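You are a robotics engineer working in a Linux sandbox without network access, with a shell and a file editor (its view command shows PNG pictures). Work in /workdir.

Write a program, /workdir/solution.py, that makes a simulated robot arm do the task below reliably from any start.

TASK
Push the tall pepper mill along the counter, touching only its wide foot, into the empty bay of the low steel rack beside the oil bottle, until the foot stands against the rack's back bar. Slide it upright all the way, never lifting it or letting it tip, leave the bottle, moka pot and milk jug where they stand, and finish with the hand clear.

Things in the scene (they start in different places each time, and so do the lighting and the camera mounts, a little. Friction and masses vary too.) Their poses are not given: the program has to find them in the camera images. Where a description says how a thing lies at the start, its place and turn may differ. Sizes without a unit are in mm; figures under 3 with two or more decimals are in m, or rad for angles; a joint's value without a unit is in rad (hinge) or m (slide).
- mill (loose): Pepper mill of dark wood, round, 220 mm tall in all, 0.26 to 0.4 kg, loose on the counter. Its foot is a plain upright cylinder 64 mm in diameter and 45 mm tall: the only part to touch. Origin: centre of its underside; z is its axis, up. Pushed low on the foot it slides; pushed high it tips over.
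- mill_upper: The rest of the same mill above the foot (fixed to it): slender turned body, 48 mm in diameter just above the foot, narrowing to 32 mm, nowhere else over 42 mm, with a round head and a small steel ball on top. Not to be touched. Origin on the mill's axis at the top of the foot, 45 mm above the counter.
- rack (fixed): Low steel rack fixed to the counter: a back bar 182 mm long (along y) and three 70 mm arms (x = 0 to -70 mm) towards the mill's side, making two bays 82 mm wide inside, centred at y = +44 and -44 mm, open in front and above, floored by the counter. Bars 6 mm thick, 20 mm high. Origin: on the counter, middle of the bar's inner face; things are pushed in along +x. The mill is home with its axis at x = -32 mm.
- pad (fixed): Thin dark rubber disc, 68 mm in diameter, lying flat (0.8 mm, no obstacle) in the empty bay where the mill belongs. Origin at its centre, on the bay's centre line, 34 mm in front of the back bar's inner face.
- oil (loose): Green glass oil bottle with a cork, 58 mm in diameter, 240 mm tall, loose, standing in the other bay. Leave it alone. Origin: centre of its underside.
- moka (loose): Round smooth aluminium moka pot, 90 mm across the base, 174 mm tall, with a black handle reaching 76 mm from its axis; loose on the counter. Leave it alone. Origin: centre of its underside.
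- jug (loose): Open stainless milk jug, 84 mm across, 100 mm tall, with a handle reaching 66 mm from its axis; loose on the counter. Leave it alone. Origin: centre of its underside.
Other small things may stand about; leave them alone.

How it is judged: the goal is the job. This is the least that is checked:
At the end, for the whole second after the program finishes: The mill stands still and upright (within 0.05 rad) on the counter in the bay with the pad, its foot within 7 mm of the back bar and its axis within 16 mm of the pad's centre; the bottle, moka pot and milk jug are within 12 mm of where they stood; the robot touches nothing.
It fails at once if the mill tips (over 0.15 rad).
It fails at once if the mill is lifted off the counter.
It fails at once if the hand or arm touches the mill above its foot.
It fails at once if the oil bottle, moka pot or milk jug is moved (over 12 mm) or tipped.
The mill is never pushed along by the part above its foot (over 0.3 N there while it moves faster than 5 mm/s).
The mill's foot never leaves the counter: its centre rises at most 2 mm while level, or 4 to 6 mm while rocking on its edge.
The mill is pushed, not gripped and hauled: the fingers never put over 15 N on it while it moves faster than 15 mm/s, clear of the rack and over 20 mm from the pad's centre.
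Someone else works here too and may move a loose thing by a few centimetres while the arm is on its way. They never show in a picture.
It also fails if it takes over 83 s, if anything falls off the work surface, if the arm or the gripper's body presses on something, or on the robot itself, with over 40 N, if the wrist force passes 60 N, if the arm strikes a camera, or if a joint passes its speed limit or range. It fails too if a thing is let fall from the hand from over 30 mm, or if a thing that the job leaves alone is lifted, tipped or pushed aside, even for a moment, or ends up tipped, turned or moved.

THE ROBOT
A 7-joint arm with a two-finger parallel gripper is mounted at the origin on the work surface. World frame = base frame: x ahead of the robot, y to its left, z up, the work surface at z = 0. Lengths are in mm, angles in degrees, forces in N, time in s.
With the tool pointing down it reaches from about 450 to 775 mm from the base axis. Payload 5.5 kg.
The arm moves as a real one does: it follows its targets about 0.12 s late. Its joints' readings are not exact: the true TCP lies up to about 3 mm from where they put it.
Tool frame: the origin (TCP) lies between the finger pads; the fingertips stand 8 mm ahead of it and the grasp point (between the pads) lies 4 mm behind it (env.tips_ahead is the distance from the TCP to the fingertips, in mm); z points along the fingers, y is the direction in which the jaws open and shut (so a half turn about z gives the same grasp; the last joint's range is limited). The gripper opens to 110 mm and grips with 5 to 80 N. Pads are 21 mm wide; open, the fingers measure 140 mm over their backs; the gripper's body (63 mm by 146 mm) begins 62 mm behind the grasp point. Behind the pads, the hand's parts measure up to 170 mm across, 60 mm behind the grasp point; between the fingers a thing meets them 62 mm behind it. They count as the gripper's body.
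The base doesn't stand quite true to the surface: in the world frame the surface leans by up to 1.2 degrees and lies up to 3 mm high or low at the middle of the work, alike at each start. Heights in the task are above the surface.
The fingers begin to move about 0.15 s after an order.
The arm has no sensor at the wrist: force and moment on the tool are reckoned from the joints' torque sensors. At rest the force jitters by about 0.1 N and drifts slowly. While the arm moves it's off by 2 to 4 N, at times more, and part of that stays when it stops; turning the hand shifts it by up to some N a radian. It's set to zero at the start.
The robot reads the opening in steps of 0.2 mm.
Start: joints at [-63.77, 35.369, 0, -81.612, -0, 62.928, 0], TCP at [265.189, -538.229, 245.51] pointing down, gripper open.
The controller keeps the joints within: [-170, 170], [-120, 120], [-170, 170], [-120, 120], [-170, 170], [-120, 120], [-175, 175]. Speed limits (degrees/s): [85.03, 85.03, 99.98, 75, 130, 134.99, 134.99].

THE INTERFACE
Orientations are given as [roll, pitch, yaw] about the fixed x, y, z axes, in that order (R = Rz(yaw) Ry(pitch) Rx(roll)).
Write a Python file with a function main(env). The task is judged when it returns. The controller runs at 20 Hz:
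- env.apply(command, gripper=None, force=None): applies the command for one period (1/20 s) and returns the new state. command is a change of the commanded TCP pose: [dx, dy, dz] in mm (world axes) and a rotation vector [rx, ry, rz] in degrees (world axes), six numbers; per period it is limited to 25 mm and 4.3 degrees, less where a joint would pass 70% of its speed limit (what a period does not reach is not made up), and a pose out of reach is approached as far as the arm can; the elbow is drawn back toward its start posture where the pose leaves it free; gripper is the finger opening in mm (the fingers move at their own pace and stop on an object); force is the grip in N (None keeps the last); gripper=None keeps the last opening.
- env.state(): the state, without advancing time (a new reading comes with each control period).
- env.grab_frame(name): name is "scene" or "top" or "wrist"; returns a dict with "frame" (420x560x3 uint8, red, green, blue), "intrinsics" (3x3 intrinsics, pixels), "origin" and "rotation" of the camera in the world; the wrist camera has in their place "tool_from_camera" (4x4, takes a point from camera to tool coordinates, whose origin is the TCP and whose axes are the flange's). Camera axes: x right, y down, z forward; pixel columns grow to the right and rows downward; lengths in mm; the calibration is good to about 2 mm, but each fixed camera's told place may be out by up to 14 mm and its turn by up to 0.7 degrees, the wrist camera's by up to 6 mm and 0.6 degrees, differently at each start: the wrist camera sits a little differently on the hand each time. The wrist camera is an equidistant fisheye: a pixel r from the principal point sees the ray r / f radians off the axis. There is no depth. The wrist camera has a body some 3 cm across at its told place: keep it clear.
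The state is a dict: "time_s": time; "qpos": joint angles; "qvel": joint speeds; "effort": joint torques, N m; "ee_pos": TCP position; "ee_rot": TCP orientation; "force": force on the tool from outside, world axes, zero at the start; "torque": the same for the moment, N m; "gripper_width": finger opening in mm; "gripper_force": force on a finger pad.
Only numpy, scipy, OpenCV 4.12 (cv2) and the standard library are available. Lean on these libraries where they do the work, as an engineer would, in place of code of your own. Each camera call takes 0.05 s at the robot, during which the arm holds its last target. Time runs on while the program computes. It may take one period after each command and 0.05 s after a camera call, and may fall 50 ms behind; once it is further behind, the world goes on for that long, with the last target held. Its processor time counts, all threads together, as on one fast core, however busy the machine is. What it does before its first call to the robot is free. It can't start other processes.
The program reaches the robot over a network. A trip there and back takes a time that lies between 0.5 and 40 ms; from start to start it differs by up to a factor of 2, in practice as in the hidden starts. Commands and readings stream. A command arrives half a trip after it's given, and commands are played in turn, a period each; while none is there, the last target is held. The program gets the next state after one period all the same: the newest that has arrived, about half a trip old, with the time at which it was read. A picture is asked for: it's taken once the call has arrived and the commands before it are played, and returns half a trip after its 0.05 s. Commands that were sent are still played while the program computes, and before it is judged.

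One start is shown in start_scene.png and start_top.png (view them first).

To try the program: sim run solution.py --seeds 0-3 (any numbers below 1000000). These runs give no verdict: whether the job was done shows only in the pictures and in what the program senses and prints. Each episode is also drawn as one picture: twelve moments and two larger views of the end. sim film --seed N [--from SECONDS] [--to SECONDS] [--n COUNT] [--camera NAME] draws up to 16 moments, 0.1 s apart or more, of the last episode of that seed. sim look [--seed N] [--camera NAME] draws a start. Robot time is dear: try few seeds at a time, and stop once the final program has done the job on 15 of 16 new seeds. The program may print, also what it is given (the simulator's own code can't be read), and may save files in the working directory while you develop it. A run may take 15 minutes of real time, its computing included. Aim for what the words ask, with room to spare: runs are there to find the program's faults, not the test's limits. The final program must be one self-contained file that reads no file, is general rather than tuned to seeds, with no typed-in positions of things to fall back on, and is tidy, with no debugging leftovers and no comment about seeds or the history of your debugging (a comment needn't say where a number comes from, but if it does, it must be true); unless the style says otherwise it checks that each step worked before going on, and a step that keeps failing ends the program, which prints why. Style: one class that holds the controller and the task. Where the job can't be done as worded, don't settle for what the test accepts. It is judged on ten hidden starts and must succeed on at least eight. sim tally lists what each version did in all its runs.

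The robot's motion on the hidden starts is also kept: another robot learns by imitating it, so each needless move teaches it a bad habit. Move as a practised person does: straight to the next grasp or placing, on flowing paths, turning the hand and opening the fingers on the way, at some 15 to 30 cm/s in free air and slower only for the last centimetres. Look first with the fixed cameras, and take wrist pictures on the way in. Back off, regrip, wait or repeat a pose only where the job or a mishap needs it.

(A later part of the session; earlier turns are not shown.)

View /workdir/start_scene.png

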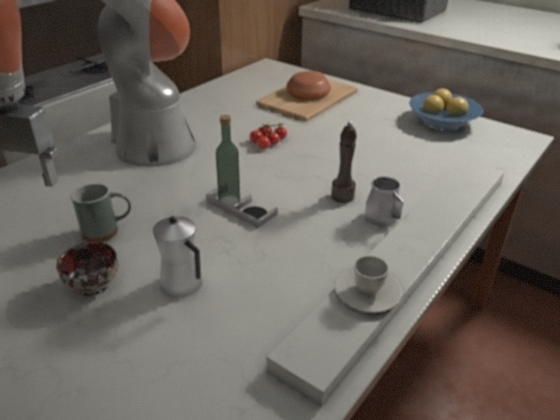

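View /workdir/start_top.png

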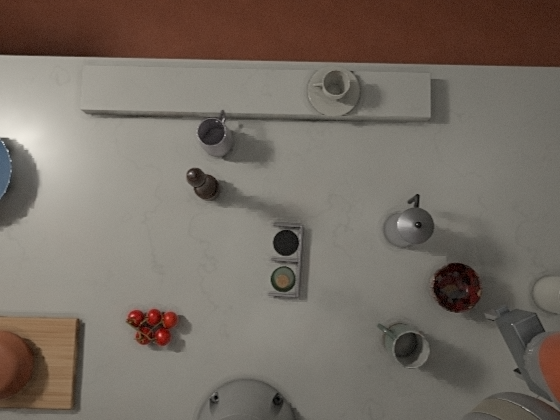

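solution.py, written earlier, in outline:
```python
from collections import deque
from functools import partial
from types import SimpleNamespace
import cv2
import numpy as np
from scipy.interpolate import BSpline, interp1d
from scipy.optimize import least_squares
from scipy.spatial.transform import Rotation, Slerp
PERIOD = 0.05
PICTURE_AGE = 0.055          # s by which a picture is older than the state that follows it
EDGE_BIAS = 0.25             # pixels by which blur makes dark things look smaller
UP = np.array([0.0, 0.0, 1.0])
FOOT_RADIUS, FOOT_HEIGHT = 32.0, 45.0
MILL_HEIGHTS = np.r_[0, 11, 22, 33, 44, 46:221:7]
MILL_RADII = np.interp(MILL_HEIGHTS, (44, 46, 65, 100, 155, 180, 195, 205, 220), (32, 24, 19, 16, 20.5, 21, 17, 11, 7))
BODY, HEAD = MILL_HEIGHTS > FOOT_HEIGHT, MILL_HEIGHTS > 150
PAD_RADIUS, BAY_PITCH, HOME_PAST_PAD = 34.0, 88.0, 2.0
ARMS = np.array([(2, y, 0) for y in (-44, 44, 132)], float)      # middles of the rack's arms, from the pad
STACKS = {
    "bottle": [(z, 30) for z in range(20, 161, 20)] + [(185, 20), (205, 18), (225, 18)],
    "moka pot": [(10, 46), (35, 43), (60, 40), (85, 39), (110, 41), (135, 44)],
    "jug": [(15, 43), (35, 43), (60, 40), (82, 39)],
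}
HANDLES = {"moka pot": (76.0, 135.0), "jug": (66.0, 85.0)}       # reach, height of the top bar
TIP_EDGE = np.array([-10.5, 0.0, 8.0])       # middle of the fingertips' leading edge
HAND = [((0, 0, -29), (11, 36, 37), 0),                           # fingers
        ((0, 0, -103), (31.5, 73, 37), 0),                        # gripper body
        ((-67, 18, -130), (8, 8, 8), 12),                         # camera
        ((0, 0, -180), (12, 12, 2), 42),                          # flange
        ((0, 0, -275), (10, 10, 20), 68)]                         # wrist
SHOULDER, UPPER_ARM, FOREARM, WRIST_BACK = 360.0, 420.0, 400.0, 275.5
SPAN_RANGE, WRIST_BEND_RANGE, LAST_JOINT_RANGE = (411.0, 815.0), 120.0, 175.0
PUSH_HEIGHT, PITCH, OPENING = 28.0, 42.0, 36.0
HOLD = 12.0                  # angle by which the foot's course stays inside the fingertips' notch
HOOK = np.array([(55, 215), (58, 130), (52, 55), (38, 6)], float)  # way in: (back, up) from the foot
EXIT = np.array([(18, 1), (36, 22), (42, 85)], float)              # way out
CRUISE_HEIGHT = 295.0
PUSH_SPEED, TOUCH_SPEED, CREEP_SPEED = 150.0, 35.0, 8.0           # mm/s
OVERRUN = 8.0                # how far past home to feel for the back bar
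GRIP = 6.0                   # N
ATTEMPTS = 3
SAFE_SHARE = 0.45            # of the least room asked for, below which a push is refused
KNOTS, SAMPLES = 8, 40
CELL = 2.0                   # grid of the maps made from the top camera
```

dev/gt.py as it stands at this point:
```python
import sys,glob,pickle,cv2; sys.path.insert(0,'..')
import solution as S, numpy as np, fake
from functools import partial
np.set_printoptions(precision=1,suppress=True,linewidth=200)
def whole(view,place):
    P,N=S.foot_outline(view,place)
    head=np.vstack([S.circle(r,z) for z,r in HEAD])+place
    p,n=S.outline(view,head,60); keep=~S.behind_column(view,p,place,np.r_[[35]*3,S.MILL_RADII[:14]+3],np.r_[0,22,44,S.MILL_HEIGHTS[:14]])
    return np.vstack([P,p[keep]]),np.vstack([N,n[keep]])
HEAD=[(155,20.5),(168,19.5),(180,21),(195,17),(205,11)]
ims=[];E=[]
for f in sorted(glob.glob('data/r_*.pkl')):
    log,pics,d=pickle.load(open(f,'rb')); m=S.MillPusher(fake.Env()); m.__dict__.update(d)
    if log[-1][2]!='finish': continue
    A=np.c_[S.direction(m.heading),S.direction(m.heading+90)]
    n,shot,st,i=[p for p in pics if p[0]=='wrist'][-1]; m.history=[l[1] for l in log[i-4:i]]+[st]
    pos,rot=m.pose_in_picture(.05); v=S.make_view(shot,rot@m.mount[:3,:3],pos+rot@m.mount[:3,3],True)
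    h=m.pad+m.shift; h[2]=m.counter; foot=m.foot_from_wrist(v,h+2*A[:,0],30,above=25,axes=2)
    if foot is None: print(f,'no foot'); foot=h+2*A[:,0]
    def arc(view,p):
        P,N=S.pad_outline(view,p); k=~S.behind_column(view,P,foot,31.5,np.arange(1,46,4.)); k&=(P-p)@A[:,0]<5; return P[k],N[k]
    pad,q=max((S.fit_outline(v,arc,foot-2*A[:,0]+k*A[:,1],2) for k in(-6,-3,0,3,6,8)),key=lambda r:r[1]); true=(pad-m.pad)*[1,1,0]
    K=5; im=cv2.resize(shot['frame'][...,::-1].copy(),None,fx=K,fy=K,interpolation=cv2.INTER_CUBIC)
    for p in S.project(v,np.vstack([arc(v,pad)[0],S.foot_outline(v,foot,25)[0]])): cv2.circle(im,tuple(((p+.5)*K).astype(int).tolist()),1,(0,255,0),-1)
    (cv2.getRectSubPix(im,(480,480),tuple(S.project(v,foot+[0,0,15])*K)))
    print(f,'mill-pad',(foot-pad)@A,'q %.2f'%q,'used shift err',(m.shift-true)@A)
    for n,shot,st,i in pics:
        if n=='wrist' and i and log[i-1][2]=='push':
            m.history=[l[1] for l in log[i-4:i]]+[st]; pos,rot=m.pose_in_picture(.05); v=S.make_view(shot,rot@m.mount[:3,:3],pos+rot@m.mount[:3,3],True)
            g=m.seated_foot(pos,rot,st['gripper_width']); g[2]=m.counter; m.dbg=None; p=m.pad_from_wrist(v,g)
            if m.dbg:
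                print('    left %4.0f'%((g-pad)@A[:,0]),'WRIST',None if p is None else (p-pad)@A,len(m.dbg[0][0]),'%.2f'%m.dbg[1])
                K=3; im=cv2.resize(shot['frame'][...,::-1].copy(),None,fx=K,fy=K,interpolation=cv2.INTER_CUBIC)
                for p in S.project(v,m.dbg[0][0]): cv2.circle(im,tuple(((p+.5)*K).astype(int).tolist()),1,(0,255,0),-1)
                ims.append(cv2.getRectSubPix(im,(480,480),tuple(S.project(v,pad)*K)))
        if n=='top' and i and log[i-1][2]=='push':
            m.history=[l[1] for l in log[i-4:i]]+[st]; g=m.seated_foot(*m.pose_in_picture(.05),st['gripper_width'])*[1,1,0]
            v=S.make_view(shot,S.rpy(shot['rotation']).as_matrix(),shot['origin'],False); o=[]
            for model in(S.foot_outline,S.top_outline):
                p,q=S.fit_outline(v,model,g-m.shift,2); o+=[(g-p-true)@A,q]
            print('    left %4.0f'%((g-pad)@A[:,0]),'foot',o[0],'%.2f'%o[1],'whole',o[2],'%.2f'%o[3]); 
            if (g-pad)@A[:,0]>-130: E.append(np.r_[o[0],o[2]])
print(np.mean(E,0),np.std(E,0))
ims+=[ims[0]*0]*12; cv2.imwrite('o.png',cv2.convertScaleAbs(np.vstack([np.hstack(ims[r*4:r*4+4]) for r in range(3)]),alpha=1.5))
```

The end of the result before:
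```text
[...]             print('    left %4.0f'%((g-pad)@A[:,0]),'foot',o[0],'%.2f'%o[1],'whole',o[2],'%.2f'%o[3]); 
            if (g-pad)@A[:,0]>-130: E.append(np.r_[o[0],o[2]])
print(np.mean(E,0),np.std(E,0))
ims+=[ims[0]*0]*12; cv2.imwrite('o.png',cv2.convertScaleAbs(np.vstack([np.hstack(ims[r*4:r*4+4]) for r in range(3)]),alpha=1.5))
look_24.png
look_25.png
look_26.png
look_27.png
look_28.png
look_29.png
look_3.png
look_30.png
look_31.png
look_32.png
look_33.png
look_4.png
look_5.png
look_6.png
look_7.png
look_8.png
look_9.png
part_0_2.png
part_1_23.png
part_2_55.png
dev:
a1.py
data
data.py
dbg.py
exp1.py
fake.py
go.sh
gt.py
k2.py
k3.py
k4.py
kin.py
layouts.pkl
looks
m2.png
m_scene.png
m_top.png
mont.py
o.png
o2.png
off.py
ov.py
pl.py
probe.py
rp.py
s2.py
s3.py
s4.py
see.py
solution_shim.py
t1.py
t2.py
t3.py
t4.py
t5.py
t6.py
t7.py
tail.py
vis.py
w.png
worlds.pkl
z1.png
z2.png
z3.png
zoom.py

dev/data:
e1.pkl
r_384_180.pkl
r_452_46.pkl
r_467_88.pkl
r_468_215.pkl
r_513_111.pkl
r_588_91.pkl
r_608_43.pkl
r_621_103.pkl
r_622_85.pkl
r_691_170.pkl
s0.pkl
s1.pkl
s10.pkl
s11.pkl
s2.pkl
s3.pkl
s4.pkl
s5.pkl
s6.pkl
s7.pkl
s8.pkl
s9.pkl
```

```bash
cd /workdir && ls -t pics | head -8; sim tally | tail -40
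```

View /workdir/pics/film_33_23.png

```text
film_33_55.png
film_33_23.png
film_33_10.png
film_33_2.png
film_29_9.png
film_29_8.png
film_29_7.png
film_29_6.png
version 1, dev/probe.py: 12 runs, on seeds 0-11; peak wrist force 0 N, highest fall 0 mm, largest shift of a thing to be left alone 0 mm
version 2, dev/exp1.py: 1 runs, on seeds 0; peak wrist force 7 N, highest fall 0 mm, largest shift of a thing to be left alone 0 mm
version 3, dev/dbg.py: 2 runs, on seeds 0-1; peak wrist force 6 N, highest fall 0 mm, largest shift of a thing to be left alone 0 mm
version 4, dev/dbg.py: 4 runs, on seeds 2-5; peak wrist force 56 N, highest fall 0 mm, largest shift of a thing to be left alone 0 mm
version 5, dev/dbg.py: 6 runs, on seeds 2-3,10,23,55,68; peak wrist force 45 N, highest fall 0 mm, largest shift of a thing to be left alone 0 mm
version 6, dev/dbg.py: 4 runs, on seeds 6-9; peak wrist force 6 N, highest fall 0 mm, largest shift of a thing to be left alone 0 mm
version 7, dev/dbg.py: 4 runs, on seeds 2,10,23,55; peak wrist force 7 N, highest fall 0 mm, largest shift of a thing to be left alone 0 mm
The program as it stands hasn't run.
```

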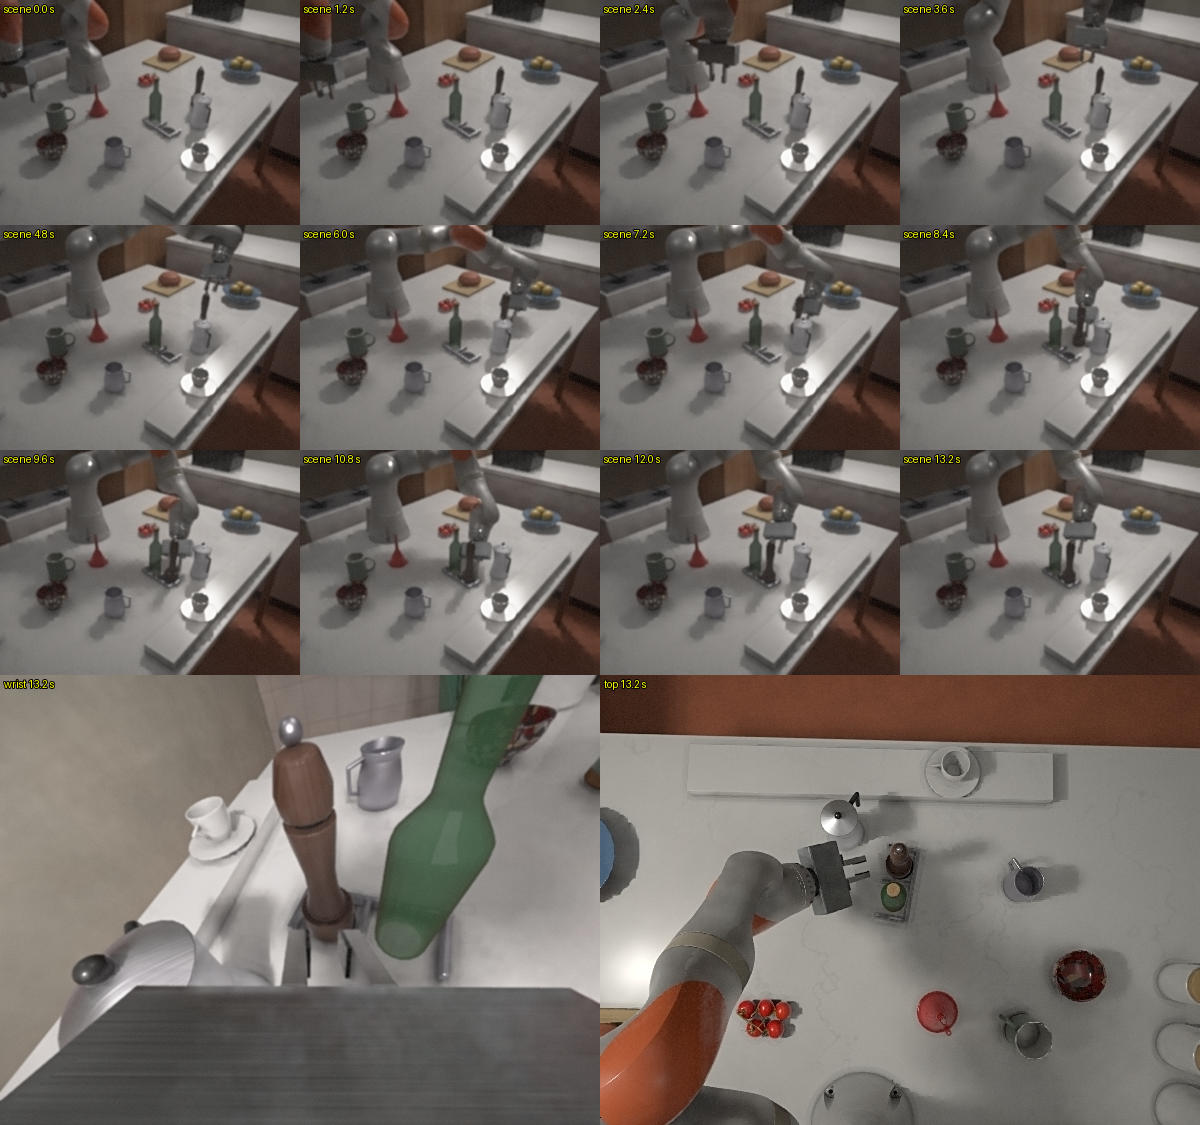

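```bash
cd /workdir/dev && cat > gt.py <<'E'
import sys,glob,pickle,cv2,os; sys.path.insert(0,'..')
import solution as S, numpy as np, fake
np.set_printoptions(precision=1,suppress=True,linewidth=200)
ims=[]
fs=sorted(glob.glob('data/r_*.pkl'),key=os.path.getmtime)[-int(sys.argv[1]):]
for f in fs:
    log,pics,d=pickle.load(open(f,'rb')); m=S.MillPusher(fake.Env()); m.__dict__.update(d)
    if not log or log[-1][2]!='finish': continue
    A=np.c_[S.direction(m.heading),S.direction(m.heading+90)]
    n,shot,st,i=[p for p in pics if p[0]=='wrist'][-1]; m.history=[l[1] for l in log[i-4:i]]+[st]
    pos,rot=m.pose_in_picture(); v=S.make_view(shot,rot@m.mount[:3,:3],pos+rot@m.mount[:3,3],True)
    h=m.pad+m.shift; h[2]=m.counter; foot=m.foot_from_wrist(v,h+2*A[:,0],30,above=25,axes=2)
    if foot is None: print(f,'no foot'); foot=h+2*A[:,0]
    def arc(view,p):
        P,N=S.pad_outline(view,p); k=~S.behind_column(view,P,foot,31.5,np.arange(1,46,4.)); k&=(P-p)@A[:,0]<5; return P[k],N[k]
    pad,q=max((S.fit_outline(v,arc,foot-2*A[:,0]+k*A[:,1],2) for k in(-6,-3,0,3,6,8)),key=lambda r:r[1]); true=(pad-m.pad)*[1,1,0]
    K=4; im=cv2.resize(shot['frame'][...,::-1].copy(),None,fx=K,fy=K,interpolation=cv2.INTER_CUBIC)
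    ims.append(cv2.getRectSubPix(im,(400,400),tuple(S.project(v,foot+[0,0,15])*K)))
    print(f,'mill-pad',(foot-pad)@A,'q %.2f'%q,'used shift err',(m.shift-true)@A)
R=(len(ims)+3)//4; ims+=[ims[0]*0]*4; cv2.imwrite('o.png',cv2.convertScaleAbs(np.vstack([np.hstack(ims[r*4:r*4+4]) for r in range(R)]),alpha=1.5))
E
python3 gt.py 4; cd ..; python3 -m pyflakes solution.py 2>&1 | head; awk 'length>120{print FNR": "length}' solution.py; python3 - <<'E'
import re,collections
s=open('/workdir/solution.py').read()
names=set(re.findall(r'def (\w+)',s))|set(re.findall(r'\b[A-Z][A-Z_]{2,}\b',s))|set(re.findall(r'self\.(\w+)',s))
for n in sorted(names):
    c=len(re.findall(r'\b'+n+r'\b',s))
    if c<2: print('once',n)
E
```

View /workdir/dev/o.png

```text
data/r_691_170.pkl mill-pad [2.8 0.3] q 0.94 used shift err [-0.7 -0.9]
data/r_622_85.pkl mill-pad [2.5 3.6] q 0.53 used shift err [ 1.8 -1. ]
data/r_452_46.pkl mill-pad [ 2.1 -1.5] q 0.95 used shift err [-0.1 -1.4]
data/r_621_103.pkl mill-pad [ 2.1 -0.6] q 0.68 used shift err [ 0.3 -1.8]
301: 122
448: 129
549: 124
615: 121
780: 121
829: 128
once CHAIN_APPROX_NONE
once MORPH_ELLIPSE
once RETR_EXTERNAL
once WARP_INVERSE_MAP
once __init__
once main
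```

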